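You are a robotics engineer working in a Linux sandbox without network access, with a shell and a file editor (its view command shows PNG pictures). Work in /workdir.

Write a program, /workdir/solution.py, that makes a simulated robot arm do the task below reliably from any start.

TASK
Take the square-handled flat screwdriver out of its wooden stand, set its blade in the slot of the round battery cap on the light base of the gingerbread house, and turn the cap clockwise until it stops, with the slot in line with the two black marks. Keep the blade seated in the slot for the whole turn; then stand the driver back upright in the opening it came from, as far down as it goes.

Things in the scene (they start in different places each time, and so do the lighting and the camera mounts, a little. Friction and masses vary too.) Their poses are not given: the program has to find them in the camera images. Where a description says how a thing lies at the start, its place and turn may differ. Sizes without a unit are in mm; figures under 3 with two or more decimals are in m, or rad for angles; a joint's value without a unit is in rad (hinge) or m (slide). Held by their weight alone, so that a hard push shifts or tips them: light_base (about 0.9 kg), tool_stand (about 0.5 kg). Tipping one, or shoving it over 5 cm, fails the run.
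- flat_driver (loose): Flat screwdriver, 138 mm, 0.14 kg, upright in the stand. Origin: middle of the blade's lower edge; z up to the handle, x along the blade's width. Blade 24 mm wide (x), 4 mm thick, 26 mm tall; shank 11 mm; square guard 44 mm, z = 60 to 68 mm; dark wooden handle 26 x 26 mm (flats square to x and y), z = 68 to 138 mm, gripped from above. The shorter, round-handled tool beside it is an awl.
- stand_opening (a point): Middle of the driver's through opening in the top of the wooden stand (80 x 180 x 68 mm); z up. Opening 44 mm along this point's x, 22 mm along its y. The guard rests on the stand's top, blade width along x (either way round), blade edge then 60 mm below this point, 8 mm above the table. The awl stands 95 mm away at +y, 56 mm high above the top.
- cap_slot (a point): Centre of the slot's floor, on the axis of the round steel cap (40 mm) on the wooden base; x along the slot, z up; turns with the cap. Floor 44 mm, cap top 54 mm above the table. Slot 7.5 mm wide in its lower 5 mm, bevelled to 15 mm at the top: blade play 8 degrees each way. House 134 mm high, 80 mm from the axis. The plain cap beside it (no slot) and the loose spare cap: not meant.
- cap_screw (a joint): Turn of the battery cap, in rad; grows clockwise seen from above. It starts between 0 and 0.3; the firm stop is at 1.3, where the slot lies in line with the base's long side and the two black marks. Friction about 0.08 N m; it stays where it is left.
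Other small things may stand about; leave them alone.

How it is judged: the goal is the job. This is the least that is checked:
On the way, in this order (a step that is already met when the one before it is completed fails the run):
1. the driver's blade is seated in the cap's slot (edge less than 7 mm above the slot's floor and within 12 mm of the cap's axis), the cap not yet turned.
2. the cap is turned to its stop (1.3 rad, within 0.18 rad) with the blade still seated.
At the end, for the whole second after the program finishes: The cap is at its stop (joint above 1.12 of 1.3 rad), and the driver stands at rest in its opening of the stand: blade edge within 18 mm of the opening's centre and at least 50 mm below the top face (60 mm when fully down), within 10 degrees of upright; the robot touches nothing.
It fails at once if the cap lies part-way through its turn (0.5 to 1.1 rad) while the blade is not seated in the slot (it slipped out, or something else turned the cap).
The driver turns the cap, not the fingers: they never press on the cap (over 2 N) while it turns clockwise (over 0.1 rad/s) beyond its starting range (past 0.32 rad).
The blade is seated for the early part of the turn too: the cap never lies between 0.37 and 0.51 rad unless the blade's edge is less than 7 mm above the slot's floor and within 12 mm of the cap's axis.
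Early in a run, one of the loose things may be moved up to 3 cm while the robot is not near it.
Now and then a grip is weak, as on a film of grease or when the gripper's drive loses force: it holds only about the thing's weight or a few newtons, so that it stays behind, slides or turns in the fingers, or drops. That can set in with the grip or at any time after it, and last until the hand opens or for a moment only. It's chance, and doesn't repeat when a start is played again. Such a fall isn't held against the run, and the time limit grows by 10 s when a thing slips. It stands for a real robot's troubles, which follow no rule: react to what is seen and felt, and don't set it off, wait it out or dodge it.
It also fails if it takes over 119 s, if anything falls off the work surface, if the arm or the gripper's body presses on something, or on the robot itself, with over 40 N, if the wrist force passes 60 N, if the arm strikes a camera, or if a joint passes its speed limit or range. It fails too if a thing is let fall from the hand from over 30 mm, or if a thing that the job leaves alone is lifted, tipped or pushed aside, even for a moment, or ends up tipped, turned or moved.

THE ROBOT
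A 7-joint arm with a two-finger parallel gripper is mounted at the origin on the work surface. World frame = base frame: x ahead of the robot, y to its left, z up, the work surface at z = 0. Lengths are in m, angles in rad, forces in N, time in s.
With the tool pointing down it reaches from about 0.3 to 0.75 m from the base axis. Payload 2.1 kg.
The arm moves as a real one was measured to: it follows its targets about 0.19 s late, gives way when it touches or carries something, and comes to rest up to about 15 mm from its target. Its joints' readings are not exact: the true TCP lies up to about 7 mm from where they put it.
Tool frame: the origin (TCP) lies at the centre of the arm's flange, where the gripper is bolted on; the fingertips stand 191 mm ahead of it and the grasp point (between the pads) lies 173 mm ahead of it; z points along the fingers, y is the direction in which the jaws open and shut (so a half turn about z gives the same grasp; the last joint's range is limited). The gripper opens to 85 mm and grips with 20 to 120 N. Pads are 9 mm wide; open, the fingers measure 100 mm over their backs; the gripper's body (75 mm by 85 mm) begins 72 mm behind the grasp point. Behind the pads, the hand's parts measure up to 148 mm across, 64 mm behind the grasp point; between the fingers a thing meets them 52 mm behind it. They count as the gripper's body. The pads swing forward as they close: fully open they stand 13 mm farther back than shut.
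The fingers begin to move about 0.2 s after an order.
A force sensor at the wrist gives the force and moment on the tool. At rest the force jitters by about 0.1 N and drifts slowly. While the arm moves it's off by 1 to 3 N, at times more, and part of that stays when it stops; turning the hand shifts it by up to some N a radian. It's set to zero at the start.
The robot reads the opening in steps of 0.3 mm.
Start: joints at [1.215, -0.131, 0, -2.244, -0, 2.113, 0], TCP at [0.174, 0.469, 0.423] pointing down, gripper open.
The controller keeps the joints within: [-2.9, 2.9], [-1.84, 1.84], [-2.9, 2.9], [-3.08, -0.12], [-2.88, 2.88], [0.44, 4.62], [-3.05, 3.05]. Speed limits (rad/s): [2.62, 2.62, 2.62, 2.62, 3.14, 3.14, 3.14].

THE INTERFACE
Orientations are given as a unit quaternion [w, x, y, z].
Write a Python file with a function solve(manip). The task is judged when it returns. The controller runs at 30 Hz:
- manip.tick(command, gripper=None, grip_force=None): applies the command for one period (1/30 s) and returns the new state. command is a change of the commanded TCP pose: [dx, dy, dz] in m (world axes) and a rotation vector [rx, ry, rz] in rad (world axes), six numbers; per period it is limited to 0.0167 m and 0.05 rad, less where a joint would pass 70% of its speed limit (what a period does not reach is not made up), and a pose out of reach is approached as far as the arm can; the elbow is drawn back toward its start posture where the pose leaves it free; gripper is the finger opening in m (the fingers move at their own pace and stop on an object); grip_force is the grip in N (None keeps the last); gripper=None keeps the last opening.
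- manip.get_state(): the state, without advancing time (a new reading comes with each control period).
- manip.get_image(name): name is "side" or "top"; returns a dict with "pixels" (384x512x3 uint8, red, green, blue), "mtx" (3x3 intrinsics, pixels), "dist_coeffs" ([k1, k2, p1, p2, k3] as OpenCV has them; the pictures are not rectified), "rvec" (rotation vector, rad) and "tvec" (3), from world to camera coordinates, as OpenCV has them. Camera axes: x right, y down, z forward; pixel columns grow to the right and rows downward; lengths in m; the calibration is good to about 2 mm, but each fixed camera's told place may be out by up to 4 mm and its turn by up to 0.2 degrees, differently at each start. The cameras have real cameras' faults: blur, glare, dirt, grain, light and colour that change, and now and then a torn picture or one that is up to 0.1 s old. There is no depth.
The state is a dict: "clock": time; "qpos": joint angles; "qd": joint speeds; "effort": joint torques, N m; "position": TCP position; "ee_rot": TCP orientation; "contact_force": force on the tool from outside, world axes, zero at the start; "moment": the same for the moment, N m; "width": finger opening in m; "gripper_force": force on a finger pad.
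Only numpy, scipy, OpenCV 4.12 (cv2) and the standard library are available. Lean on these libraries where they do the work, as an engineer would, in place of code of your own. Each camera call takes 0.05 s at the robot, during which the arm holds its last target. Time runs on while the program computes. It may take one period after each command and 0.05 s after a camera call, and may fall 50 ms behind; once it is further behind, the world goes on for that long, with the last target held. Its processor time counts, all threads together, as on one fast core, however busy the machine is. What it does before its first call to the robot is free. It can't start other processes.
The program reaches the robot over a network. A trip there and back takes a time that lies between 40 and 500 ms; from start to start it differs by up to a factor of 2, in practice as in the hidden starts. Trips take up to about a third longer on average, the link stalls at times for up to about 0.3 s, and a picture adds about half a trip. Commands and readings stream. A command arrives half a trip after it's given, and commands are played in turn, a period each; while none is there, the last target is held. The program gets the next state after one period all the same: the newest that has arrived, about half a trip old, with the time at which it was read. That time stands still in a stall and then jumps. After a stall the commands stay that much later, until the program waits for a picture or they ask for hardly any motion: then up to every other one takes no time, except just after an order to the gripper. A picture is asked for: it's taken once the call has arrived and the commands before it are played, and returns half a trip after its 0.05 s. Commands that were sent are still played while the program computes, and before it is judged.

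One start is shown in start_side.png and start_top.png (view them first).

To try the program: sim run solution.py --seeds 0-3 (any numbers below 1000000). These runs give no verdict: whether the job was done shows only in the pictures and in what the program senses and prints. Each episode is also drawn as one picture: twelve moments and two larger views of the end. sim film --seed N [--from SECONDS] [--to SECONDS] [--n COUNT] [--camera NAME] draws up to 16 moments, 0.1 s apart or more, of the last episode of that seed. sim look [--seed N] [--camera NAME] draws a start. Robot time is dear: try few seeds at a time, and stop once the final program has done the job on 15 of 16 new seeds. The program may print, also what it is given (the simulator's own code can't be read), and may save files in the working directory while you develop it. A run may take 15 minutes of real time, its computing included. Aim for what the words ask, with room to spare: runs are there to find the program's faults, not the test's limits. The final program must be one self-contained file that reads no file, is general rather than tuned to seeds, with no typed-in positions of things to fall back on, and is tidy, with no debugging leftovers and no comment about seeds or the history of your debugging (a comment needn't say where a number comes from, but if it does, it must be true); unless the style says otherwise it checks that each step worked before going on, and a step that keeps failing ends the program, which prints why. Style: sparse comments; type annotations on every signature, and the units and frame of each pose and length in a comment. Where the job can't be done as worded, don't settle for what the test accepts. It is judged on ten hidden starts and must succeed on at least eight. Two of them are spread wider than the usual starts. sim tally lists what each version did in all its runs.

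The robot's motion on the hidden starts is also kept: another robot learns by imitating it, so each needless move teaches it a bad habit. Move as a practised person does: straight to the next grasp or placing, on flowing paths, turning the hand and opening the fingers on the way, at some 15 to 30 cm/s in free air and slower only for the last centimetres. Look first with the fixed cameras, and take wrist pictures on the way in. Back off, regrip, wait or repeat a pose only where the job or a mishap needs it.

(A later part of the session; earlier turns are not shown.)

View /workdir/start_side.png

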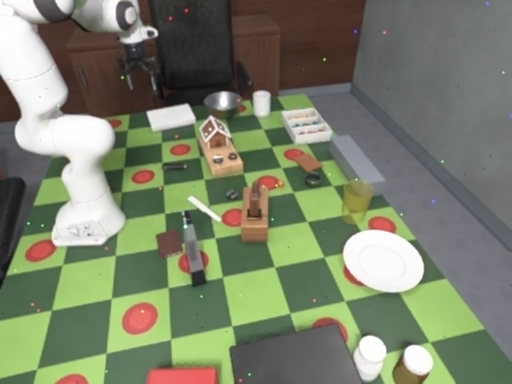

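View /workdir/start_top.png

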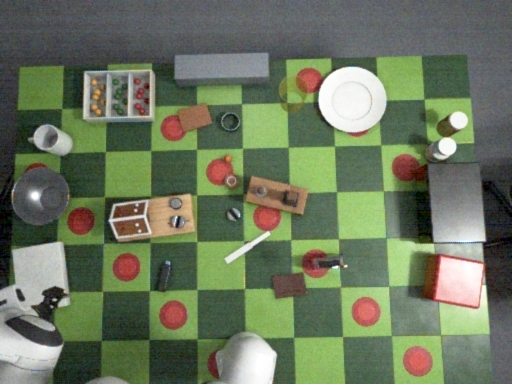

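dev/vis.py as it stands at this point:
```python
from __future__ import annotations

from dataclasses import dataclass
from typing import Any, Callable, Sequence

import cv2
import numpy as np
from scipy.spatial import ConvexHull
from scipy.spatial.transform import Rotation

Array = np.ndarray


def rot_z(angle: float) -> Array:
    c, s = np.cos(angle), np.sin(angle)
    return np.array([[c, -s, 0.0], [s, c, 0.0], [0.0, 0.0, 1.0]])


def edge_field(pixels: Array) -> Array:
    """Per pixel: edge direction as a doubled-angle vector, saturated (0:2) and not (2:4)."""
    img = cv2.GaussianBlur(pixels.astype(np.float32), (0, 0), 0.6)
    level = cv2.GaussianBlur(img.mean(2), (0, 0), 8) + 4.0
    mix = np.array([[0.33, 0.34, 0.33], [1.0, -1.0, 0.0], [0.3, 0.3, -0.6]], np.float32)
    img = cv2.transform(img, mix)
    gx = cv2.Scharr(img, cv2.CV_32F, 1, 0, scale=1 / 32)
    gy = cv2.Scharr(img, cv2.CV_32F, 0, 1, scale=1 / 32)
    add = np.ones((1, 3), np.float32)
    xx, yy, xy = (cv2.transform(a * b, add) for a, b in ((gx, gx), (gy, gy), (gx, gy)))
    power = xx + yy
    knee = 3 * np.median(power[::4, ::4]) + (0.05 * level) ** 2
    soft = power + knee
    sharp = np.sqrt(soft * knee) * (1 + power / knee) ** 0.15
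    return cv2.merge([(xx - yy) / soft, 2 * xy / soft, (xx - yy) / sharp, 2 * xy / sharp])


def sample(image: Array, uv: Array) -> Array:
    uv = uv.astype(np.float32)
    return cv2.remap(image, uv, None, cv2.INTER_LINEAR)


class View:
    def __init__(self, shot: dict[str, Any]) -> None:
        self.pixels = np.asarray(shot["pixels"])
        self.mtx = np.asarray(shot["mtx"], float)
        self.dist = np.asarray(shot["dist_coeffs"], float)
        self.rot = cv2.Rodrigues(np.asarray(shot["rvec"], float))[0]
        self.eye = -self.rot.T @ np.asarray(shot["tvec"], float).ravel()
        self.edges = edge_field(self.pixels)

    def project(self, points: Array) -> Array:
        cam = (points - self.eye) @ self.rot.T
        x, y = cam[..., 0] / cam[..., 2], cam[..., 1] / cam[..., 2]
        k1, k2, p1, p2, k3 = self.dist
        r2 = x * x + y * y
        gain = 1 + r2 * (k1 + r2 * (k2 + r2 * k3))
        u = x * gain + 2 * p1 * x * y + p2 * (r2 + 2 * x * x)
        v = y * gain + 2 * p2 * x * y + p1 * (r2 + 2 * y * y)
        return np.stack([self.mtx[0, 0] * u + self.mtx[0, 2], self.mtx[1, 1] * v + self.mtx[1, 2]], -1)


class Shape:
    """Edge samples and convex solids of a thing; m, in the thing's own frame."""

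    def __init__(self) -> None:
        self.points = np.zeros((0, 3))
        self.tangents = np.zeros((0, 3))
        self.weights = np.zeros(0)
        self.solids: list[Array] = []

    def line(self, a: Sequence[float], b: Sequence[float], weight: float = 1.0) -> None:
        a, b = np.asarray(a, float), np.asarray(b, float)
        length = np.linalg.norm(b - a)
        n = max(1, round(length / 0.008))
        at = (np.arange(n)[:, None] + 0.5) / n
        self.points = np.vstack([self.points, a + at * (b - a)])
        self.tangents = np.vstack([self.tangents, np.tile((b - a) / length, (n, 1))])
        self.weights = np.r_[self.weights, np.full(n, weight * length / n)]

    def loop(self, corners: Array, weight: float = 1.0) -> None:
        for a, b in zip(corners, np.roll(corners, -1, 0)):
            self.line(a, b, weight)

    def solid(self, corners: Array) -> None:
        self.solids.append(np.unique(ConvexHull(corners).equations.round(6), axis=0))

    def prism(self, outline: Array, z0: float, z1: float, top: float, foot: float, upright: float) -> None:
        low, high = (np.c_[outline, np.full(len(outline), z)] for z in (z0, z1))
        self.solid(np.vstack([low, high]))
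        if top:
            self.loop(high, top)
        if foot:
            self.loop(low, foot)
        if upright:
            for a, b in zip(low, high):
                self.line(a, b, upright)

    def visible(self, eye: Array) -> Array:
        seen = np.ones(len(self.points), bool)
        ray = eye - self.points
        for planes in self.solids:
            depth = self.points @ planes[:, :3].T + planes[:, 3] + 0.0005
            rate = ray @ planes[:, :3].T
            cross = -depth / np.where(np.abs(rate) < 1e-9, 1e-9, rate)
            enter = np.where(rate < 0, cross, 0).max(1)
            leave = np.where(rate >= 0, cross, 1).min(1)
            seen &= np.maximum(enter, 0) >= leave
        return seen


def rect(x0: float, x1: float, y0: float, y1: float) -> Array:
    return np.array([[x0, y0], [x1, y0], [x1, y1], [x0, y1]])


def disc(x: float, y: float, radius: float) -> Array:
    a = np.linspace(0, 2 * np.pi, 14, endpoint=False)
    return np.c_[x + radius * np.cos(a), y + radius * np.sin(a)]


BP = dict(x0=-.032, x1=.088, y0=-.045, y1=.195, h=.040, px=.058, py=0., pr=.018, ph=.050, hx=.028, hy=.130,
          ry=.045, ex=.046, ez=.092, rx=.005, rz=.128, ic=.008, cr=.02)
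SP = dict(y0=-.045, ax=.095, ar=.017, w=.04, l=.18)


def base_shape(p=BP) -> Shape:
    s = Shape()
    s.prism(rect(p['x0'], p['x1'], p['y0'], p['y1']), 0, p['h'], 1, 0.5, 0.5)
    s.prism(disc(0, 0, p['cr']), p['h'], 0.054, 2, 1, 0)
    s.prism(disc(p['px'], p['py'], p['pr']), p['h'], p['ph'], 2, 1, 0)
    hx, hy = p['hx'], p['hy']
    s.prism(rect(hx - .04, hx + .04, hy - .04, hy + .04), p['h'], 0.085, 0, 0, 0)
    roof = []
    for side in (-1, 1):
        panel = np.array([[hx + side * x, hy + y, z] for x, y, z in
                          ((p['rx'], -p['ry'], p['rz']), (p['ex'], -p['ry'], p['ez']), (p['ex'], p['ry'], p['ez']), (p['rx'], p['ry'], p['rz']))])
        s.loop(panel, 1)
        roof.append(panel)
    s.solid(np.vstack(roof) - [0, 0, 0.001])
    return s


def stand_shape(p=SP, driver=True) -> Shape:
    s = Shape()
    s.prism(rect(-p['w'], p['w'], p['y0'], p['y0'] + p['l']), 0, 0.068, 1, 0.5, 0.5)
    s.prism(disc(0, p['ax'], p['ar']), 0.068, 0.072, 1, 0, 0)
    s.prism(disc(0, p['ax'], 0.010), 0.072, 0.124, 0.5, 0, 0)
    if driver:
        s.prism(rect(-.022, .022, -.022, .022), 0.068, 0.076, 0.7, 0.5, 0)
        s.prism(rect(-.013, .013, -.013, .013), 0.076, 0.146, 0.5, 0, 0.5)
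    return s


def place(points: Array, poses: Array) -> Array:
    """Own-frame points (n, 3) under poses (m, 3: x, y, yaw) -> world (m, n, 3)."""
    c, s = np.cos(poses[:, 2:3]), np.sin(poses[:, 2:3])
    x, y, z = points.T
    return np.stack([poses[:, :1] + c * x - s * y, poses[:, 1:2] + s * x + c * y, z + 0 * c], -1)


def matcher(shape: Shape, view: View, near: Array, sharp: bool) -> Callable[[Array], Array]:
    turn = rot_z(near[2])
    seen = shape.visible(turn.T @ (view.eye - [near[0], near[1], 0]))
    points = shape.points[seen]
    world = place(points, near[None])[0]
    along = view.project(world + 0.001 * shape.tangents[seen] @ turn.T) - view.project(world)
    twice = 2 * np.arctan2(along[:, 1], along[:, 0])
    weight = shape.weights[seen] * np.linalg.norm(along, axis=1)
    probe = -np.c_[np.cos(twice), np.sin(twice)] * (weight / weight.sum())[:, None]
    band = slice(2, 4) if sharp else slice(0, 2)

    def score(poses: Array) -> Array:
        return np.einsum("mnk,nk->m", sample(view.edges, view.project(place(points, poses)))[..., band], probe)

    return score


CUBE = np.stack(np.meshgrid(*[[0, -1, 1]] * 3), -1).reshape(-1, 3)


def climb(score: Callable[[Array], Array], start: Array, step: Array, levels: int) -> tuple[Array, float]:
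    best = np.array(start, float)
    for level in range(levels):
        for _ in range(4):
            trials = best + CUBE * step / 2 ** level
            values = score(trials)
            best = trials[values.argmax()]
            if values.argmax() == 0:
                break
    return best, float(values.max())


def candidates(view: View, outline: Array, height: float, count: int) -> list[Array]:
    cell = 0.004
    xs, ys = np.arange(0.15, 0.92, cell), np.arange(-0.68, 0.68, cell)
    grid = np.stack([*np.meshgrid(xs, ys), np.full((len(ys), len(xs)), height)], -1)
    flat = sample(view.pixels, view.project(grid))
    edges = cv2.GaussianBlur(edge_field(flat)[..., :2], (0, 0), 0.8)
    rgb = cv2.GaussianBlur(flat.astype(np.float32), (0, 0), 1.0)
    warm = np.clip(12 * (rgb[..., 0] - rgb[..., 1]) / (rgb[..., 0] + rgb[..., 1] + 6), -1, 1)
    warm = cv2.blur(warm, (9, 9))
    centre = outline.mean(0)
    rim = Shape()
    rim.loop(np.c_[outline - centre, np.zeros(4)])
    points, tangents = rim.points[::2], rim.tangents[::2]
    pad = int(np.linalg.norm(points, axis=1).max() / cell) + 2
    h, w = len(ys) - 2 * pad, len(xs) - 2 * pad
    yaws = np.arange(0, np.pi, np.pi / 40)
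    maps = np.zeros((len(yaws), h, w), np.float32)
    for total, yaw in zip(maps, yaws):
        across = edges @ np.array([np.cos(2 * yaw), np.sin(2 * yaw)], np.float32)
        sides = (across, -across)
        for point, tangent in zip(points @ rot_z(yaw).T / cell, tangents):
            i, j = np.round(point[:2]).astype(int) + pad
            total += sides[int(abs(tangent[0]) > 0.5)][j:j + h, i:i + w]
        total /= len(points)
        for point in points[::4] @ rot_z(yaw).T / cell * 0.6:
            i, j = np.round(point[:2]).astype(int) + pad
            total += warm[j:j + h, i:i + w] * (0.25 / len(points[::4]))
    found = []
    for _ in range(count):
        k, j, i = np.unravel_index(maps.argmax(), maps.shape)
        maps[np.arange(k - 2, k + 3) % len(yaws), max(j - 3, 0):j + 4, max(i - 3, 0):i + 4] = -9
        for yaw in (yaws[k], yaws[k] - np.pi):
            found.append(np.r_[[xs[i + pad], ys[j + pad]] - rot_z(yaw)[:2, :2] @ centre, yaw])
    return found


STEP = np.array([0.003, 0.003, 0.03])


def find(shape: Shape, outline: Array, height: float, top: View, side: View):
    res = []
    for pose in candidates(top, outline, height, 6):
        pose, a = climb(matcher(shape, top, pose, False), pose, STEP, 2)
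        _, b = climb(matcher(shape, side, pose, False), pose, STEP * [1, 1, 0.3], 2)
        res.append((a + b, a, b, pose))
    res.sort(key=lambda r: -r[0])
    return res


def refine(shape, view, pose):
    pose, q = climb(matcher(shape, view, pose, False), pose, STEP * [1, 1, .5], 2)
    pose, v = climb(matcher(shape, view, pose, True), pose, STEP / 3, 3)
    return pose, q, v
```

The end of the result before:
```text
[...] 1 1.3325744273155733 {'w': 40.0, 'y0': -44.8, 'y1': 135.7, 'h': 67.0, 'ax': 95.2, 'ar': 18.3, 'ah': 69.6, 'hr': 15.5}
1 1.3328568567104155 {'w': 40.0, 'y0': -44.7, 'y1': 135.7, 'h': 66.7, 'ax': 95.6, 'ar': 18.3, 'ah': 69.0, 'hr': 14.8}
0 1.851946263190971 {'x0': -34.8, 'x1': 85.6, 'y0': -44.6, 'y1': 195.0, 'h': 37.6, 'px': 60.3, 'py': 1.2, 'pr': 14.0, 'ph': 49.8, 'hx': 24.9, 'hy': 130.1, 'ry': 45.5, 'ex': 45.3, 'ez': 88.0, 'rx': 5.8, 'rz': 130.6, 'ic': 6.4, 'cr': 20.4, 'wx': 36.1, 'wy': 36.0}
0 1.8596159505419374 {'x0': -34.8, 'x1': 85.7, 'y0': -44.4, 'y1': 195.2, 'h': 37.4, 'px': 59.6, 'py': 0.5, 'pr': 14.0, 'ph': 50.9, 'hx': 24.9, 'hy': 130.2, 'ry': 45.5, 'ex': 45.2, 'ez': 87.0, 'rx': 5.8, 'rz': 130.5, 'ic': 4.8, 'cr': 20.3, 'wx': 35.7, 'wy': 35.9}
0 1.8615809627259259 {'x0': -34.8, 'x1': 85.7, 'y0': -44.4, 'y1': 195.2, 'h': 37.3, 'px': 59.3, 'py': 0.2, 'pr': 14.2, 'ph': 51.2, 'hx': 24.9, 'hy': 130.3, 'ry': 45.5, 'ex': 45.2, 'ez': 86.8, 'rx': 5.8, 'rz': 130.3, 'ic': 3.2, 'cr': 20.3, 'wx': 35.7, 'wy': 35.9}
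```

```bash
cd /workdir; python - <<'E'
s=open('dev/vis.py').read()
a=s.index('BP = dict');b=s.index('def place(')
s=s[:a]+'''# Outlines in m. Base frame: on the table under the cap's axis, y toward the house.
BASE_OUTLINE, BASE_TOP = rect(-0.035, 0.085, -0.045, 0.195), 0.038
# Stand frame: on the table under the opening's centre, y toward the awl.
STAND_OUTLINE, STAND_TOP = rect(-0.040, 0.040, -0.045, 0.135), 0.068


def base_shape() -> Shape:
    s = Shape()
    s.prism(BASE_OUTLINE, 0, BASE_TOP, 1, 0.5, 0.5)
    s.prism(disc(0, 0, 0.0204), BASE_TOP, 0.054, 2, 1, 0)
    s.prism(disc(0.06, 0, 0.0145), BASE_TOP, 0.051, 1.5, 0, 0)
    s.prism(rect(-0.011, 0.061, 0.094, 0.166), BASE_TOP, 0.085, 0, 0.5, 0)
    panels = [np.array([[0.025 + side * x, y, z] for x, y, z in (
        (0.0058, 0.0846, 0.1304), (0.0452, 0.0846, 0.087), (0.0452, 0.1756, 0.087), (0.0058, 0.1756, 0.1304))])
        for side in (-1, 1)]
    for panel in panels:
        s.loop(panel)
    s.solid(np.vstack(panels) - [0, 0, 0.001])
    return s


def stand_shape(driver=True) -> Shape:
    s = Shape()
    s.prism(STAND_OUTLINE, 0, STAND_TOP, 1, 0.5, 0.5)
    s.prism(disc(0, 0.095, 0.018), STAND_TOP, 0.071, 1, 0, 0)
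    s.prism(disc(0, 0.095, 0.010), 0.071, 0.124, 0, 0, 0)
    if driver:
        s.prism(rect(-.022, .022, -.022, .022), 0.068, 0.076, 0.7, 0.5, 0)
        s.prism(rect(-.013, .013, -.013, .013), 0.076, 0.146, 0.5, 0, 0.5)
    return s


'''+s[b:]
open('dev/vis.py','w').write(s)
E
cat > dev/e1_tail.py <<'E'

import pickle
def solve(manip):
    B,S=base_shape(),stand_shape()
    log=[];shots=[]
    st=manip.get_state()
    quat=lambda q:Rotation.from_quat(q,scalar_first=True)
    cur=[st['position'].copy(),quat(st['ee_rot'])]
    def shot(c):
        i=manip.get_image(c);shots.append((c,i,manip.get_state()));return View(i)
    top,side=shot('top'),shot('side')
    base=refine(B,top,find(B,BASE_OUTLINE,BASE_TOP,top,side)[0][3])[0]
    stand=refine(S,top,find(S,STAND_OUTLINE,STAND_TOP,top,side)[0][3])[0]
    print(base,stand)
    def tick(p,R,tag,**k):
        s=manip.tick(np.r_[p-cur[0],(R*cur[1].inv()).as_rotvec()],**k);cur[:]=p,R
        log.append(dict(s,cp=p,cR=R.as_quat(),tag=tag));return s
    def move(p,R,T,tag,**k):
        p=np.array(p,float);p0,R0=cur;w=(R*R0.inv()).as_rotvec();n=int(T*30)
        for i in range(1,n+1):
            u=i/n;u=u**3*(10-15*u+6*u*u)
            tick(p0+(p-p0)*u,Rotation.from_rotvec(w*u)*R0,tag,**k)
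    def hold(T,tag,**k):
        for i in range(int(T*30)):s=tick(*cur,tag,**k)
        return s
    def ramp(d,T,tag,w=(0,0,0),stop=None):
        n=int(T*30)
        for i in range(n):
            s=tick(cur[0]+np.array(d)/n,Rotation.from_rotvec(np.array(w)/n)*cur[1],tag)
            if stop and stop(s):break
    down=lambda yaw:Rotation.from_euler('z',yaw+np.pi/2)*Rotation.from_euler('x',np.pi)
    P=np.r_[stand[:2],.146+.191+.03]
    move(P,down(stand[2]),2.5,'go');s=hold(2,'h1')
    ramp([.012,0,0],1,'x+');hold(.5,'h');ramp([-.012,0,0],1,'x-');hold(.5,'h')
    ramp([0,.012,0],1,'y+');hold(.5,'h');ramp([0,-.012,0],1,'y-');s=hold(1,'h')
    def fix(P,R):
        s=log[-1];move(cur[0]+P-s['position'],R*quat(s['ee_rot']).inv()*cur[1],.5,'fix');hold(1,'hf')
    fix(P,down(stand[2]));shot('side');shot('top')
    move(cur[0]+[0,0,-.088],cur[1],1,'desc');hold(1,'h2')
    hold(1.8,'grip',gripper=0.,grip_force=80);shot('side')
    ramp([0,0,-.03],3,'press',stop=lambda s:s['contact_force'][2]>10);hold(1,'hp')
    move(cur[0]+[0,0,.11],cur[1],1.2,'lift');hold(1.5,'hl');shot('side')
    P=np.r_[base[:2],.054+.098+.173+.03];R=down(base[2]-.27-.15)
    move(np.r_[base[:2],cur[0][2]],R,2,'tr');move(P,R,.8,'dn');hold(1,'h3');fix(P,R);shot('side');shot('top')
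    pickle.dump((log,shots,base,stand),open('data/e1.pkl','wb'))
E
cat dev/vis.py dev/e1_tail.py > dev/e1.py; sim run dev/e1.py --seeds 7; python -c "import matplotlib"
```

```text
seed 7: ran (36.28 s, 0.17 s of it while the program computed)
  peaks (forces smoothed over 0.04 s; joint_speed as a share of its limit): {'wrist_N': 15.07, 'joint_speed': 0.5}
  printed:
    [ 0.53354731  0.08639619 -0.27415927] [ 0.56940576 -0.15854754  0.31415927]
seed 7 drawn, picture: /workdir/pics/film_13_7.png
1 run
Traceback (most recent call last):
  File "<string>", line 1, in <module>
    import matplotlib
ModuleNotFoundError: No module named 'matplotlib'
```

View /workdir/pics/film_13_7.png

```bash
cd /workdir; cat > dev/show1.py <<'E'
import pickle,numpy as np,cv2
from scipy.spatial.transform import Rotation as Ro
np.set_printoptions(precision=1,suppress=True,linewidth=220,floatmode='fixed')
log,shots,b,st=pickle.load(open('data/e1.pkl','rb'))
for i,s in enumerate(log):
    if i%6==0:
        R=Ro.from_quat(s['ee_rot'],scalar_first=True);c=Ro.from_quat(s['cR'])
        print(i,f"{s['clock']:.2f}",s['tag'],s['cp']*1e3,'e',(s['position']-s['cp'])*1e3,'r',(R*c.inv()).as_rotvec()*1e3,'F',s['contact_force'],'M',s['moment']*100,f"{s['width']*1e3:.1f} {s['gripper_force']:.0f}")
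ims=[cv2.resize(i['pixels'][40:260,150:400,::-1],None,fx=2.5,fy=2.5,interpolation=cv2.INTER_CUBIC) for c,i,s in shots[2:]]
cv2.imwrite('/tmp/a.png',np.vstack([np.hstack(ims[:3]),np.hstack(ims[3:6])]))
E
python dev/show1.py
```

View /tmp/a.png

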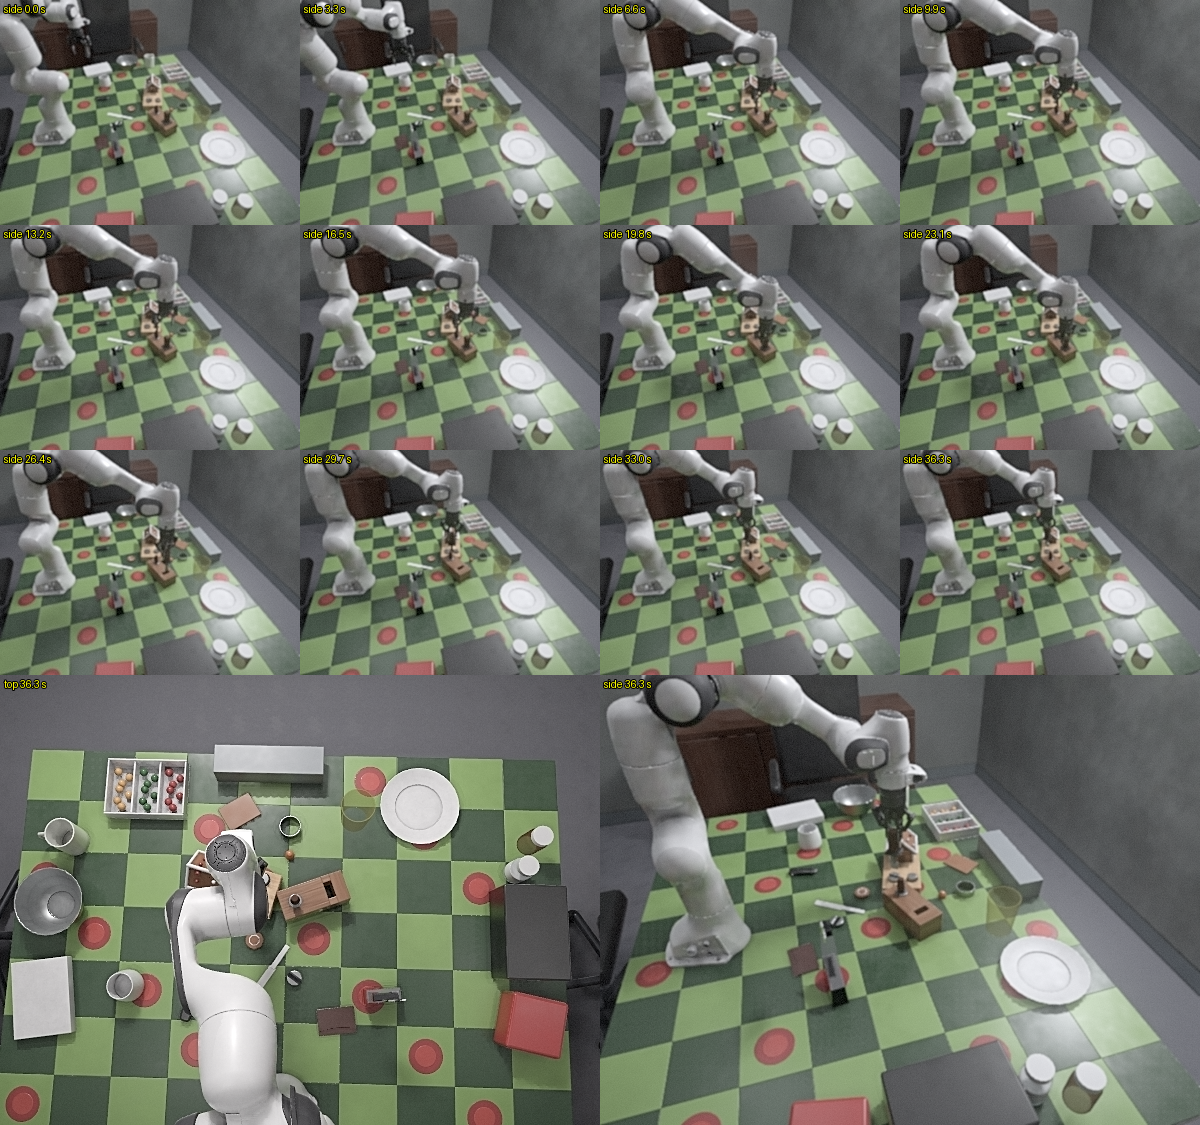

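```text
0 1.69 go [174.3 468.8 423.4] e [-0.0  0.0  0.0] r [ 0.0 -0.0 -0.0] F [-0.0  0.2  0.1] M [ 0.0 -0.4 -0.3] 85.3 0
6 1.87 go [177.0 464.4 423.0] e [-2.8  4.4  0.4] r [ 0.0 -0.0 -4.7] F [-0.1  0.1  0.0] M [-0.2 -0.2 -0.2] 85.3 0
12 2.04 go [189.9 444.1 421.2] e [-15.6  24.8   2.2] r [  0.1  -0.0 -26.5] F [ 0.0  0.1 -0.0] M [-0.3  0.8 -1.0] 85.3 0
18 2.24 go [216.6 401.7 417.4] e [-42.3  67.2   6.0] r [  0.2  -0.0 -71.7] F [-0.1  0.0 -0.0] M [-0.0  0.4 -0.4] 85.3 0
24 2.47 go [257.2 337.2 411.6] e [-82.3 131.4  11.8] r [   0.4    0.2 -142.0] F [-0.1  0.4  0.2] M [1.1 2.3 0.5] 85.3 0
30 2.67 go [308.9 255.1 404.2] e [-126.1  208.8   17.1] r [  -3.5    2.9 -225.4] F [-0.8  0.4  0.3] M [5.5 2.8 1.0] 85.3 0
36 2.87 go [366.9 163.0 395.9] e [-164.4  279.5   20.6] r [ -14.5    9.5 -298.1] F [-0.1  1.6 -1.3] M [11.6  4.7 -0.6] 85.3 0
42 3.08 go [425.4  70.1 387.6] e [-181.4  318.1   24.4] r [ -27.0   11.2 -343.3] F [ 1.6  1.0 -2.2] M [11.6  1.1 -0.5] 85.3 0
48 3.27 go [478.5 -14.2 380.0] e [-187.3  332.6   27.8] r [ -30.9   12.0 -369.0] F [ 1.1 -1.2  0.5] M [ 8.2 -2.8 -0.4] 85.3 0
54 3.49 go [521.2 -82.1 373.9] e [-170.7  298.2   27.1] r [ -21.4   15.4 -343.3] F [-0.1  0.0  0.1] M [-10.6 -14.8   1.0] 85.3 0
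60 3.65 go [ 550.4 -128.3  369.7] e [-167.6  280.3   26.6] r [  -7.8   15.9 -323.3] F [ 0.5  1.1 -1.6] M [-1.9 -5.5  0.7] 85.3 0
66 3.88 go [ 565.3 -152.1  367.6] e [-139.9  212.2   21.8] r [  22.2    7.0 -235.1] F [-0.9  0.0  1.1] M [-3.5 -0.3  0.1] 85.3 0
72 4.09 go [ 569.3 -158.4  367.0] e [-101.6  135.1   18.4] r [  28.5   -4.9 -152.7] F [-1.3 -0.7 -1.9] M [-13.1  -1.3  -0.4] 85.3 0
78 4.28 h1 [ 569.4 -158.5  367.0] e [-68.9  81.3  16.1] r [ 30.1  -9.7 -92.2] F [ 0.7 -1.3 -0.7] M [-15.1  -0.8   0.0] 85.3 0
84 4.47 h1 [ 569.4 -158.5  367.0] e [-40.0  42.8  11.6] r [ 10.4 -17.5 -46.4] F [ 1.4 -0.3 -1.1] M [-13.8  -3.8  -0.5] 85.3 0
90 4.67 h1 [ 569.4 -158.5  367.0] e [-20.7  23.7   3.6] r [-12.4 -14.8 -18.3] F [-0.3 -0.9 -0.1] M [-7.7 -4.0 -0.6] 85.3 0
96 4.89 h1 [ 569.4 -158.5  367.0] e [-13.5  20.4  -1.1] r [-19.4 -10.4  -9.7] F [-0.6 -0.0 -0.1] M [-2.8 -0.8  0.0] 85.3 0
102 5.02 h1 [ 569.4 -158.5  367.0] e [-12.3  20.7  -1.5] r [-15.6 -11.4  -8.4] F [-0.2  0.4  0.4] M [-2.0 -0.9  0.2] 85.3 0
108 5.29 h1 [ 569.4 -158.5  367.0] e [-10.9  20.2  -2.5] r [ -7.0 -12.8  -8.0] F [-0.7 -0.1 -0.2] M [-4.0  0.2 -0.3] 85.3 0
114 5.44 h1 [ 569.4 -158.5  367.0] e [-10.3  20.1  -3.2] r [ -2.4 -13.2  -7.8] F [-0.2  0.3 -0.1] M [-4.1  0.3  0.2] 85.3 0
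120 5.68 h1 [ 569.4 -158.5  367.0] e [-9.4 19.8 -4.1] r [  2.6 -13.3  -5.8] F [-0.2 -0.1 -0.2] M [-4.4  0.3  0.1] 85.3 0
126 5.88 h1 [ 569.4 -158.5  367.0] e [-8.9 19.4 -4.7] r [  3.6 -12.5  -2.1] F [-0.2  0.3  0.2] M [-4.4  0.1 -0.6] 85.3 0
132 6.09 h1 [ 569.4 -158.5  367.0] e [-8.4 19.1 -5.3] r [  4.2 -11.8   1.8] F [-0.3  0.1  0.0] M [-5.4  0.0  0.0] 85.3 0
138 6.27 x+ [ 571.0 -158.5  367.0] e [-9.7 18.8 -5.6] r [  4.9 -11.5   4.9] F [-0.3  0.3  0.3] M [-5.9 -0.7 -0.1] 85.3 0
144 6.47 x+ [ 573.4 -158.5  367.0] e [-12.0  18.6  -5.6] r [  5.9 -11.5   8.0] F [-0.4  0.3  0.3] M [-5.0  0.3 -0.3] 85.3 0
150 6.66 x+ [ 575.8 -158.5  367.0] e [-14.4  18.6  -5.5] r [  6.6 -11.7   8.8] F [-0.1  0.2  0.4] M [-5.5  0.2 -0.5] 85.3 0
156 6.88 x+ [ 578.2 -158.5  367.0] e [-16.8  18.6  -5.4] r [  7.2 -11.9   9.1] F [-0.2  0.1  0.2] M [-4.9  1.3 -0.0] 85.3 0
162 7.09 x+ [ 580.6 -158.5  367.0] e [-18.1  18.9  -4.5] r [  8.0 -14.3   9.3] F [-0.5  0.1 -0.1] M [-6.4  0.7 -0.3] 85.3 0
168 7.28 h [ 581.4 -158.5  367.0] e [-17.7  19.2  -3.3] r [  8.6 -17.5   9.5] F [-0.0  0.2  0.4] M [-6.1  1.4 -0.1] 85.3 0
174 7.47 h [ 581.4 -158.5  367.0] e [-16.5  19.5  -2.0] r [  9.0 -20.5   9.6] F [-0.2  0.4 -0.1] M [-5.4  0.9 -0.1] 85.3 0
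180 7.69 x- [ 581.0 -158.5  367.0] e [-14.9  19.9  -0.6] r [  9.7 -22.6   9.7] F [-0.1  0.8 -0.1] M [-4.8  1.2  0.2] 85.3 0
186 7.85 x- [ 578.6 -158.5  367.0] e [-11.5  20.0   0.3] r [ 10.1 -23.5   9.8] F [ 0.0  0.4 -0.0] M [-4.9  1.2 -0.6] 85.3 0
192 8.08 x- [ 576.2 -158.5  367.0] e [-8.3 20.0  0.2] r [ 10.0 -23.3   9.8] F [-0.3  0.2  0.1] M [-5.4  1.2  0.3] 85.3 0
198 8.25 x- [ 573.8 -158.5  367.0] e [-5.8 19.9 -0.0] r [ 10.0 -23.0   9.7] F [-0.3  0.0 -0.1] M [-6.6  1.3  0.1] 85.3 0
204 8.49 x- [ 571.4 -158.5  367.0] e [-3.4 19.7 -0.2] r [  9.6 -22.3   9.7] F [-0.2  0.2 -0.0] M [-5.4  0.9  0.7] 85.3 0
210 8.69 h [ 569.4 -158.5  367.0] e [-1.6 19.1 -0.5] r [  9.1 -21.3   9.5] F [-0.2  0.0 -0.1] M [-6.2  0.8 -0.1] 85.3 0
216 8.88 h [ 569.4 -158.5  367.0] e [-1.8 18.5 -0.7] r [  8.8 -20.4   9.4] F [-0.0  0.0  0.0] M [-5.7  0.3  0.1] 85.3 0
222 9.07 h [ 569.4 -158.5  367.0] e [-2.0 18.0 -0.9] r [  8.5 -19.3   9.3] F [-0.2  0.5 -0.0] M [-5.2  0.6  0.3] 85.3 0
228 9.23 y+ [ 569.4 -156.9  367.0] e [-2.3 16.0 -1.3] r [  8.4 -18.2   9.2] F [-0.2  0.4 -0.3] M [-5.6 -0.3  0.3] 85.3 0
234 9.39 y+ [ 569.4 -154.5  367.0] e [-2.9 13.3 -2.3] r [  8.7 -16.1   9.1] F [-0.4  0.3 -0.2] M [-5.1  0.7 -0.3] 85.3 0
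240 9.63 y+ [ 569.4 -152.1  367.0] e [-3.1 10.9 -2.7] r [  9.0 -15.3   9.1] F [-0.4  0.4  0.2] M [-5.5  1.2 -0.3] 85.3 0
246 9.87 y+ [ 569.4 -149.7  367.0] e [-3.0  8.6 -2.8] r [  9.3 -15.1   9.1] F [-0.2  0.3  0.1] M [-6.1  0.4 -0.2] 85.3 0
252 10.04 y+ [ 569.4 -147.3  367.0] e [-2.7  7.6 -2.9] r [  9.6 -14.9   9.0] F [-0.3  0.4 -0.0] M [-6.3 -0.1 -0.3] 85.3 0
258 10.29 h [ 569.4 -146.5  367.0] e [-2.3 10.1 -3.2] r [ 10.0 -14.1   9.3] F [-0.4  0.6 -0.0] M [-5.5  0.4  0.3] 85.3 0
264 10.47 h [ 569.4 -146.5  367.0] e [-2.2 12.3 -3.1] r [ 10.3 -13.8   9.4] F [ 0.0  0.2 -0.2] M [-5.8  0.8 -0.0] 85.3 0
270 10.66 y- [ 569.4 -146.9  367.0] e [-2.3 14.9 -3.1] r [ 10.7 -13.5   9.3] F [-0.4  0.4  0.3] M [-5.6  0.3 -0.2] 85.3 0
276 10.86 y- [ 569.4 -149.3  367.0] e [-2.3 19.7 -3.0] r [ 11.0 -13.1   9.4] F [-0.4  0.3  0.4] M [-4.9  0.4  0.3] 85.3 0
282 11.07 y- [ 569.4 -151.7  367.0] e [-2.4 22.8 -2.9] r [ 11.1 -13.0   9.5] F [-0.1  0.4 -0.0] M [-5.2 -0.1  0.4] 85.3 0
288 11.28 y- [ 569.4 -154.1  367.0] e [-2.5 24.9 -2.9] r [ 11.2 -13.0   9.2] F [-0.2  0.1 -0.0] M [-5.8 -0.1 -0.4] 85.3 0
294 11.37 y- [ 569.4 -156.5  367.0] e [-2.6 27.1 -2.9] r [ 11.2 -13.0   9.1] F [-0.2  0.3 -0.1] M [-5.3 -0.8 -0.3] 85.3 0
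300 11.68 h [ 569.4 -158.5  367.0] e [-3.2 26.3 -3.0] r [ 10.6 -12.8   5.1] F [-0.2 -0.1  0.1] M [-6.1 -0.1  0.4] 85.3 0
306 11.86 h [ 569.4 -158.5  367.0] e [-3.7 24.2 -3.0] r [ 10.2 -12.7   1.9] F [-0.4  0.3 -0.0] M [-6.0  0.5 -0.1] 85.3 0
312 12.06 h [ 569.4 -158.5  367.0] e [-3.9 23.3 -3.0] r [ 10.1 -12.7   0.6] F [-0.2  0.4 -0.2] M [-5.3  0.3 -0.1] 85.3 0
318 12.29 h [ 569.4 -158.5  367.0] e [-4.4 21.3 -3.0] r [  9.6 -12.6  -2.2] F [ 0.0  0.2 -0.2] M [-5.4 -0.9 -0.4] 85.3 0
324 12.47 h [ 569.4 -158.5  367.0] e [-4.9 19.2 -3.0] r [  9.1 -12.5  -5.4] F [-0.6 -0.1  0.2] M [-5.9  0.9  0.3] 85.3 0
330 12.67 fix [ 569.4 -158.6  367.0] e [-5.2 18.3 -3.0] r [  9.1 -12.5  -6.7] F [-0.2  0.4 -0.0] M [-5.9  0.1 -0.1] 85.3 0
336 12.84 fix [ 571.7 -166.6  368.3] e [-7.3 26.6 -4.3] r [ 13.2 -17.9  -8.9] F [-0.2  0.5  0.1] M [-5.2 -0.1 -0.2] 85.3 0
342 13.07 fix [ 574.5 -176.5  369.9] e [-10.1  36.6  -6.0] r [ 18.3 -24.7 -12.0] F [-0.2  0.4  0.0] M [-5.2  0.3 -0.4] 85.3 0
348 13.27 hf [ 574.6 -176.9  370.0] e [-10.2  36.9  -6.0] r [ 18.5 -24.9 -12.0] F [-0.2  0.3 -0.0] M [-4.9  0.2 -0.2] 85.3 0
354 13.38 hf [ 574.6 -176.9  370.0] e [-10.2  36.9  -6.0] r [ 18.6 -24.9 -11.9] F [-0.2  0.3  0.0] M [-5.7  0.6  0.3] 85.3 0
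360 13.68 hf [ 574.6 -176.9  370.0] e [-10.8  34.7  -6.0] r [ 15.4 -24.2 -12.9] F [-0.3 -0.1 -0.3] M [-1.9 -0.8 -0.2] 85.3 0
366 13.89 hf [ 574.6 -176.9  370.0] e [-12.0  25.3  -3.2] r [  8.6 -21.5 -15.5] F [-0.6 -0.1 -1.2] M [-7.7  1.0 -0.1] 85.3 0
372 14.07 hf [ 574.6 -176.9  370.0] e [-12.1  20.4  -0.6] r [  6.9 -21.9 -16.4] F [-0.3 -0.1  0.0] M [-5.9 -1.3  0.1] 85.3 0
378 16.03 desc [ 574.6 -176.9  368.3] e [-11.9  21.0   1.2] r [  6.0 -21.4 -13.9] F [-0.3  0.1 -0.1] M [-5.2 -0.4  0.3] 85.3 0
384 16.26 desc [ 574.6 -176.9  351.5] e [-11.9  21.0  18.0] r [  6.0 -21.4 -13.9] F [-0.2  0.1 -0.1] M [-4.0 -0.2  0.2] 85.3 0
390 16.44 desc [ 574.6 -176.9  320.5] e [-11.9  21.0  49.0] r [  6.0 -21.4 -13.9] F [-0.3 -0.0 -0.1] M [-4.7 -1.2  0.2] 85.3 0
396 16.66 desc [ 574.6 -176.9  292.7] e [-11.9  21.0  76.8] r [  6.0 -21.4 -13.8] F [-0.2  0.1  0.0] M [-3.6 -0.4  0.2] 85.3 0
402 16.85 desc [ 574.6 -176.9  282.2] e [-11.7  20.9  84.7] r [  7.2 -17.2 -13.8] F [-0.1 -0.1  0.6] M [-4.6 -2.2 -0.2] 85.3 0
408 17.05 h2 [ 574.6 -176.9  282.0] e [-10.9  20.5  68.3] r [ 10.8  -0.9 -14.2] F [-0.2  1.0  0.5] M [-4.0 -3.6 -0.1] 85.3 0
414 17.25 h2 [ 574.6 -176.9  282.0] e [-10.2  20.2  35.4] r [ 10.3   3.5 -14.3] F [ 0.5 -0.4  0.7] M [-5.5 -4.3 -0.2] 85.3 0
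420 17.46 h2 [ 574.6 -176.9  282.0] e [-9.9 20.1  6.8] r [ 10.8  10.4 -14.0] F [-0.3 -0.8 -1.9] M [-4.5 -4.5 -0.1] 85.3 0
426 17.66 h2 [ 574.6 -176.9  282.0] e [-9.4 20.1 -0.3] r [ 11.3  13.0 -13.9] F [-0.3  0.2 -0.1] M [-3.6 -2.3  0.1] 85.3 0
432 17.80 h2 [ 574.6 -176.9  282.0] e [-9.3 20.0 -0.2] r [ 11.2  11.9 -13.9] F [-0.3  0.3 -0.0] M [-3.8 -3.5  0.6] 85.3 0
438 17.98 grip [ 574.6 -176.9  282.0] e [-9.2 20.0 -0.2] r [ 11.4  11.7 -13.9] F [-0.1  0.4  0.1] M [-3.9 -5.2 -0.7] 85.3 0
444 18.26 grip [ 574.6 -176.9  282.0] e [-9.2 20.0 -0.2] r [ 11.5  11.7 -13.7] F [-0.2  0.3  0.1] M [-4.6 -5.4 -0.9] 85.3 0
450 18.47 grip [ 574.6 -176.9  282.0] e [-9.2 20.0 -0.2] r [ 11.5  11.7 -13.5] F [-0.3  0.2  0.1] M [-4.7 -4.5 -0.5] 85.3 0
456 18.64 grip [ 574.6 -176.9  282.0] e [-9.2 20.0 -0.2] r [ 11.6  11.6 -13.4] F [-0.3  0.3 -0.1] M [-4.6 -5.0 -0.0] 81.7 0
462 18.81 grip [ 574.6 -176.9  282.0] e [-9.2 20.0 -0.2] r [ 11.6  11.6 -13.3] F [-0.2  0.2  0.0] M [-4.9 -5.0  0.1] 57.0 0
468 19.06 grip [ 574.6 -176.9  282.0] e [-8.5 20.5  0.3] r [ 10.5   6.7 -11.8] F [-0.4  0.2 -0.5] M [-5.6 -3.6 -0.7] 24.5 77
474 19.27 grip [ 574.6 -176.9  282.0] e [-8.6 20.2  0.3] r [ 10.5   6.7 -12.3] F [-0.2  0.1 -0.4] M [-1.7 -8.1  0.4] 24.5 77
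480 19.43 grip [ 574.6 -176.9  282.0] e [-8.6 20.0  0.3] r [ 10.5   6.7 -12.6] F [-0.2  0.3 -0.6] M [-0.4 -7.7 -0.0] 24.5 77
486 19.66 grip [ 574.6 -176.9  282.0] e [-8.7 20.0  0.3] r [ 10.6   6.7 -12.6] F [-0.3  0.2 -0.4] M [-2.0 -7.4 -0.4] 24.5 77
492 20.63 press [ 574.6 -176.9  280.7] e [-8.7 20.0  1.6] r [ 10.7   6.6 -12.4] F [-0.2  0.3 -0.3] M [-2.1 -6.6 -0.8] 24.5 77
498 20.85 press [ 574.6 -176.9  278.7] e [-8.7 20.0  3.6] r [ 10.7   6.6 -12.3] F [-0.2  0.3 -0.3] M [-2.2 -6.6  0.1] 24.5 77
504 21.07 press [ 574.6 -176.9  276.7] e [-8.7 20.0  5.6] r [ 10.7   6.6 -12.4] F [-0.2  0.2 -0.3] M [-1.4 -6.4 -0.3] 24.5 77
510 21.26 press [ 574.6 -176.9  274.7] e [-8.7 20.0  7.6] r [ 10.7   6.6 -12.3] F [-0.2  0.2 -0.2] M [-2.8 -6.7  0.7] 24.5 77
516 21.47 press [ 574.6 -176.9  272.7] e [-8.7 20.0  9.6] r [ 10.7   6.6 -12.3] F [-0.2  0.3 -0.2] M [-1.3 -7.1 -0.3] 24.5 77
522 21.66 press [ 574.6 -176.9  270.7] e [-8.7 20.0 11.6] r [ 10.8   6.7 -12.2] F [-0.3  0.5  0.8] M [ 0.0 -3.2 -0.7] 24.5 77
528 21.87 press [ 574.6 -176.9  268.7] e [-8.7 20.0 13.5] r [ 10.8   6.7 -12.2] F [-0.6  0.4  2.0] M [ 1.3  2.3 -0.5] 24.5 77
534 22.06 press [ 574.6 -176.9  266.7] e [-8.7 20.0 15.5] r [ 10.8   6.5 -12.2] F [-1.0  0.4  3.3] M [ 5.9 14.1  0.0] 24.5 78
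540 22.25 press [ 574.6 -176.9  264.7] e [-8.7 19.9 17.5] r [ 10.5   5.5 -12.2] F [-1.1  0.5  4.2] M [ 7.8 20.1 -0.3] 24.5 78
546 22.47 press [ 574.6 -176.9  262.7] e [-8.7 19.8 19.4] r [ 10.1   3.8 -12.3] F [-1.3  0.5  5.3] M [11.6 23.4  0.9] 24.5 78
552 22.63 press [ 574.6 -176.9  260.7] e [-8.6 19.7 21.3] r [  9.7   2.2 -12.4] F [-1.0  0.5  6.2] M [14.1 23.8  0.2] 24.5 78
558 22.86 press [ 574.6 -176.9  258.7] e [-8.5 19.6 23.3] r [  9.1  -0.2 -12.5] F [-1.3  0.6  7.4] M [19.4 29.8  0.3] 24.5 78
564 23.04 press [ 574.6 -176.9  256.7] e [-8.5 19.6 25.3] r [  9.0  -0.7 -12.5] F [-1.5  0.6  8.5] M [23.3 40.1  1.1] 24.5 78
570 23.27 press [ 574.6 -176.9  254.7] e [-8.5 19.6 27.2] r [  9.0  -0.9 -12.5] F [-2.0  0.7 10.2] M [28.0 58.8  0.8] 24.5 78
576 23.45 hp [ 574.6 -176.9  254.7] e [-8.5 19.6 27.2] r [  9.0  -1.0 -12.6] F [-2.5  0.8 11.4] M [32.3 72.2  1.6] 24.5 79
582 23.64 hp [ 574.6 -176.9  254.7] e [-8.5 19.6 27.2] r [  9.0  -1.1 -12.6] F [-3.0  1.0 12.9] M [36.4 86.7  2.2] 24.5 79
588 23.76 hp [ 574.6 -176.9  254.7] e [-8.5 19.6 27.1] r [  9.0  -1.1 -12.6] F [-3.2  1.1 13.7] M [39.3 97.2  1.9] 24.5 79
594 24.07 hp [ 574.6 -176.9  254.7] e [-8.5 19.6 27.1] r [  9.0  -1.2 -12.6] F [-3.6  1.1 14.5] M [ 41.2 105.9   2.0] 24.5 79
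600 24.26 hp [ 574.6 -176.9  254.7] e [-8.5 19.6 27.1] r [  9.0  -1.2 -12.6] F [-3.6  1.1 14.6] M [ 41.1 106.0   1.8] 24.5 79
606 24.44 lift [ 574.6 -176.9  258.6] e [-8.5 19.6 23.2] r [  9.0  -1.2 -12.6] F [-3.6  1.1 14.6] M [ 41.6 106.3   1.3] 24.5 79
612 24.67 lift [ 574.6 -176.9  277.8] e [-8.5 19.6  4.0] r [  9.0  -1.2 -12.6] F [-3.6  1.1 14.6] M [ 41.2 107.1   2.0] 24.5 79
618 24.82 lift [ 574.6 -176.9  309.7] e [ -8.5  19.6 -27.9] r [  9.0  -1.2 -12.6] F [-3.5  1.1 14.6] M [ 40.6 107.0   2.6] 24.5 79
624 25.06 lift [ 574.6 -176.9  341.6] e [ -8.5  19.6 -59.7] r [  9.0  -1.3 -12.6] F [-3.2  1.0 13.0] M [36.4 93.7  2.3] 24.5 79
630 25.24 lift [ 574.6 -176.9  360.8] e [ -8.5  19.7 -78.6] r [  8.9  -1.8 -12.4] F [-0.4  0.2  1.9] M [ 3.8  7.0 -0.3] 24.5 78
636 25.47 lift [ 574.6 -176.9  364.7] e [ -7.6  19.6 -74.0] r [  7.6  -6.3 -11.7] F [ 0.5 -0.5 -2.6] M [-4.4 -2.2  0.2] 24.5 77
642 25.63 hl [ 574.6 -176.9  364.7] e [ -6.2  19.5 -48.4] r [  8.2  -7.4 -11.4] F [ 0.2  0.2 -0.4] M [11.7  0.8  0.3] 24.5 77
648 25.87 hl [ 574.6 -176.9  364.7] e [ -7.0  19.7 -15.0] r [  7.5 -14.6 -11.4] F [-0.5  0.8 -0.8] M [-4.0 -2.0 -0.3] 24.5 77
654 26.05 hl [ 574.6 -176.9  364.7] e [-8.2 19.8 -4.3] r [  7.0 -17.7 -11.8] F [-0.2  0.5 -0.6] M [-3.6 -1.5  1.0] 24.5 77
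660 26.26 hl [ 574.6 -176.9  364.7] e [-8.4 19.8 -3.9] r [  7.3 -16.7 -11.9] F [-0.3  0.1 -1.2] M [-3.4 -0.9 -0.2] 24.5 77
666 26.47 hl [ 574.6 -176.9  364.7] e [-8.4 19.9 -3.9] r [  7.4 -16.5 -11.8] F [-0.3  0.2 -1.3] M [-4.0 -0.9 -0.1] 24.5 77
672 26.64 hl [ 574.6 -176.9  364.7] e [-8.4 19.9 -3.9] r [  7.4 -16.5 -11.8] F [-0.3  0.2 -1.1] M [-3.8 -0.9  0.1] 24.5 77
678 26.87 hl [ 574.6 -176.9  364.7] e [-8.4 19.8 -3.9] r [  7.4 -16.5 -11.8] F [-0.2  0.3 -1.2] M [-3.6 -0.8 -0.2] 24.5 77
684 27.86 tr [ 574.5 -176.6  364.7] e [-8.4 19.5 -3.9] r [  7.4 -16.5 -10.6] F [-0.2  0.2 -1.2] M [-3.8 -1.2  0.0] 24.5 77
690 28.12 tr [ 573.5 -169.9  364.7] e [-7.3 12.8 -3.9] r [  7.2 -16.2  15.3] F [-0.3  0.2 -1.2] M [-3.4 -1.1  0.3] 24.5 77
696 28.30 tr [ 570.3 -149.6  364.7] e [-4.2 -7.4 -3.9] r [  6.4 -15.3  93.3] F [-0.2  0.3 -1.1] M [-4.1 -0.8  0.0] 24.5 77
702 28.50 tr [ 564.9 -114.9  364.7] e [  1.2 -42.0  -3.9] r [  5.0 -13.6 227.1] F [-0.3  0.1 -1.1] M [-4.5 -1.1 -0.2] 24.5 77
708 28.71 tr [557.9 -69.7 364.7] e [  8.6 -85.9  -4.0] r [  3.8 -11.1 401.5] F [-0.4 -0.5 -1.8] M [-7.4 -0.6  0.7] 24.5 77
714 28.88 tr [550.2 -20.7 364.7] e [  17.6 -128.2   -4.5] r [  4.5  -8.3 557.1] F [-0.7  0.0 -1.1] M [-9.1 -1.6  0.2] 24.5 77
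720 29.09 tr [543.2  24.5 364.7] e [  24.5 -150.2   -6.2] r [  9.3  -1.0 638.0] F [0.0 0.0 0.6] M [-12.9  -4.4   0.2] 24.5 77
726 29.31 tr [537.8  59.1 364.7] e [  25.5 -141.0   -5.9] r [ 14.7   8.2 621.7] F [-0.3  0.1 -0.2] M [-7.8 -6.0 -0.2] 24.5 77
732 29.51 tr [534.6  79.4 364.7] e [  21.6 -114.2   -4.0] r [ 13.1  15.5 525.2] F [ 1.5 -0.2 -0.3] M [-35.4 -28.5   2.5] 24.5 78
738 29.72 tr [533.6  86.1 364.7] e [ 13.0 -66.7  -3.2] r [ 11.7  23.0 364.4] F [ 0.3 -0.7 -1.7] M [ 1.9 -4.5  0.6] 24.5 78
744 29.90 dn [533.5  86.4 364.5] e [  5.1 -27.0  -2.6] r [  8.5  24.0 220.4] F [ 0.4  0.3 -2.8] M [ 5.7 -3.8 -0.6] 24.5 78
750 30.10 dn [533.5  86.4 362.0] e [-0.8  2.1  0.0] r [  6.1  22.7 102.9] F [-0.7  1.6 -1.8] M [ 6.7 -3.6  0.1] 24.5 78
756 30.31 dn [533.5  86.4 357.7] e [-3.5 16.4  4.4] r [ 5.0 21.9 37.0] F [ 0.1  0.1 -0.3] M [ 4.1 -4.4 -0.5] 24.5 78
762 30.52 dn [533.5  86.4 355.2] e [-4.1 19.3  6.9] r [ 4.7 21.7 17.0] F [ 0.1 -0.1 -0.9] M [ 2.0 -4.9  0.3] 24.5 78
768 30.70 h3 [533.5  86.4 355.0] e [-4.0 18.5  6.7] r [ 4.5 21.0 13.1] F [ 0.0 -0.0 -1.0] M [ 0.8 -5.4 -0.6] 24.5 78
774 30.92 h3 [533.5  86.4 355.0] e [-5.0 18.0  4.3] r [ 4.3 19.2 12.0] F [ 0.5 -0.6 -1.3] M [ 0.2 -5.0  0.1] 24.5 78
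780 31.12 h3 [533.5  86.4 355.0] e [-6.4 17.9  1.3] r [ 4.0 18.4 11.8] F [ 0.1 -0.5 -0.8] M [ 0.7 -3.9 -0.2] 24.5 78
786 31.32 h3 [533.5  86.4 355.0] e [-7.0 17.8  0.2] r [ 3.5 18.4 11.8] F [ 0.1 -0.2 -1.1] M [ 1.1 -3.9  0.5] 24.5 78
792 31.50 h3 [533.5  86.4 355.0] e [-7.0 17.8  0.2] r [ 3.2 18.2 11.8] F [ 0.1 -0.2 -1.0] M [-0.2 -4.7 -0.9] 24.5 78
798 31.68 fix [534.0  85.4 355.0] e [-7.4 18.8  0.2] r [ 3.0 19.1 12.4] F [ 0.1 -0.2 -1.1] M [ 0.4 -5.0 -0.1] 24.5 78
804 31.82 fix [538.3  74.3 354.9] e [-11.7  29.9   0.3] r [ 4.6 30.4 19.8] F [ 0.0 -0.1 -1.0] M [ 1.1 -4.4  0.3] 24.5 78
810 32.10 fix [540.5  68.6 354.8] e [-13.9  35.6   0.3] r [ 5.1 36.1 23.5] F [ 0.1 -0.2 -1.0] M [ 1.8 -4.2 -0.3] 24.5 78
816 32.27 hf [540.5  68.6 354.8] e [-13.9  35.6   0.3] r [ 4.8 36.0 23.5] F [ 0.1 -0.1 -1.1] M [ 0.8 -4.2 -0.6] 24.5 78
822 32.52 hf [540.5  68.6 354.8] e [-12.7  32.5   0.7] r [ 5.3 30.6 17.3] F [-0.7  1.1 -1.6] M [ 5.4 -1.1 -0.3] 24.5 78
828 32.66 hf [540.5  68.6 354.8] e [-10.5  25.3   1.4] r [ 6.2 22.0  3.4] F [-0.2 -0.3 -0.2] M [-0.1 -3.6  0.7] 24.5 78
834 32.90 hf [540.5  68.6 354.8] e [-8.8 18.6  1.9] r [ 6.4 16.8 -9.5] F [-0.1 -0.2 -1.2] M [-1.1 -2.1  0.5] 24.5 78
840 33.11 hf [540.5  68.6 354.8] e [-8.7 18.6  1.9] r [ 6.4 16.7 -9.5] F [ 0.1 -0.1 -1.2] M [ 1.1 -1.1 -0.3] 24.5 78
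```

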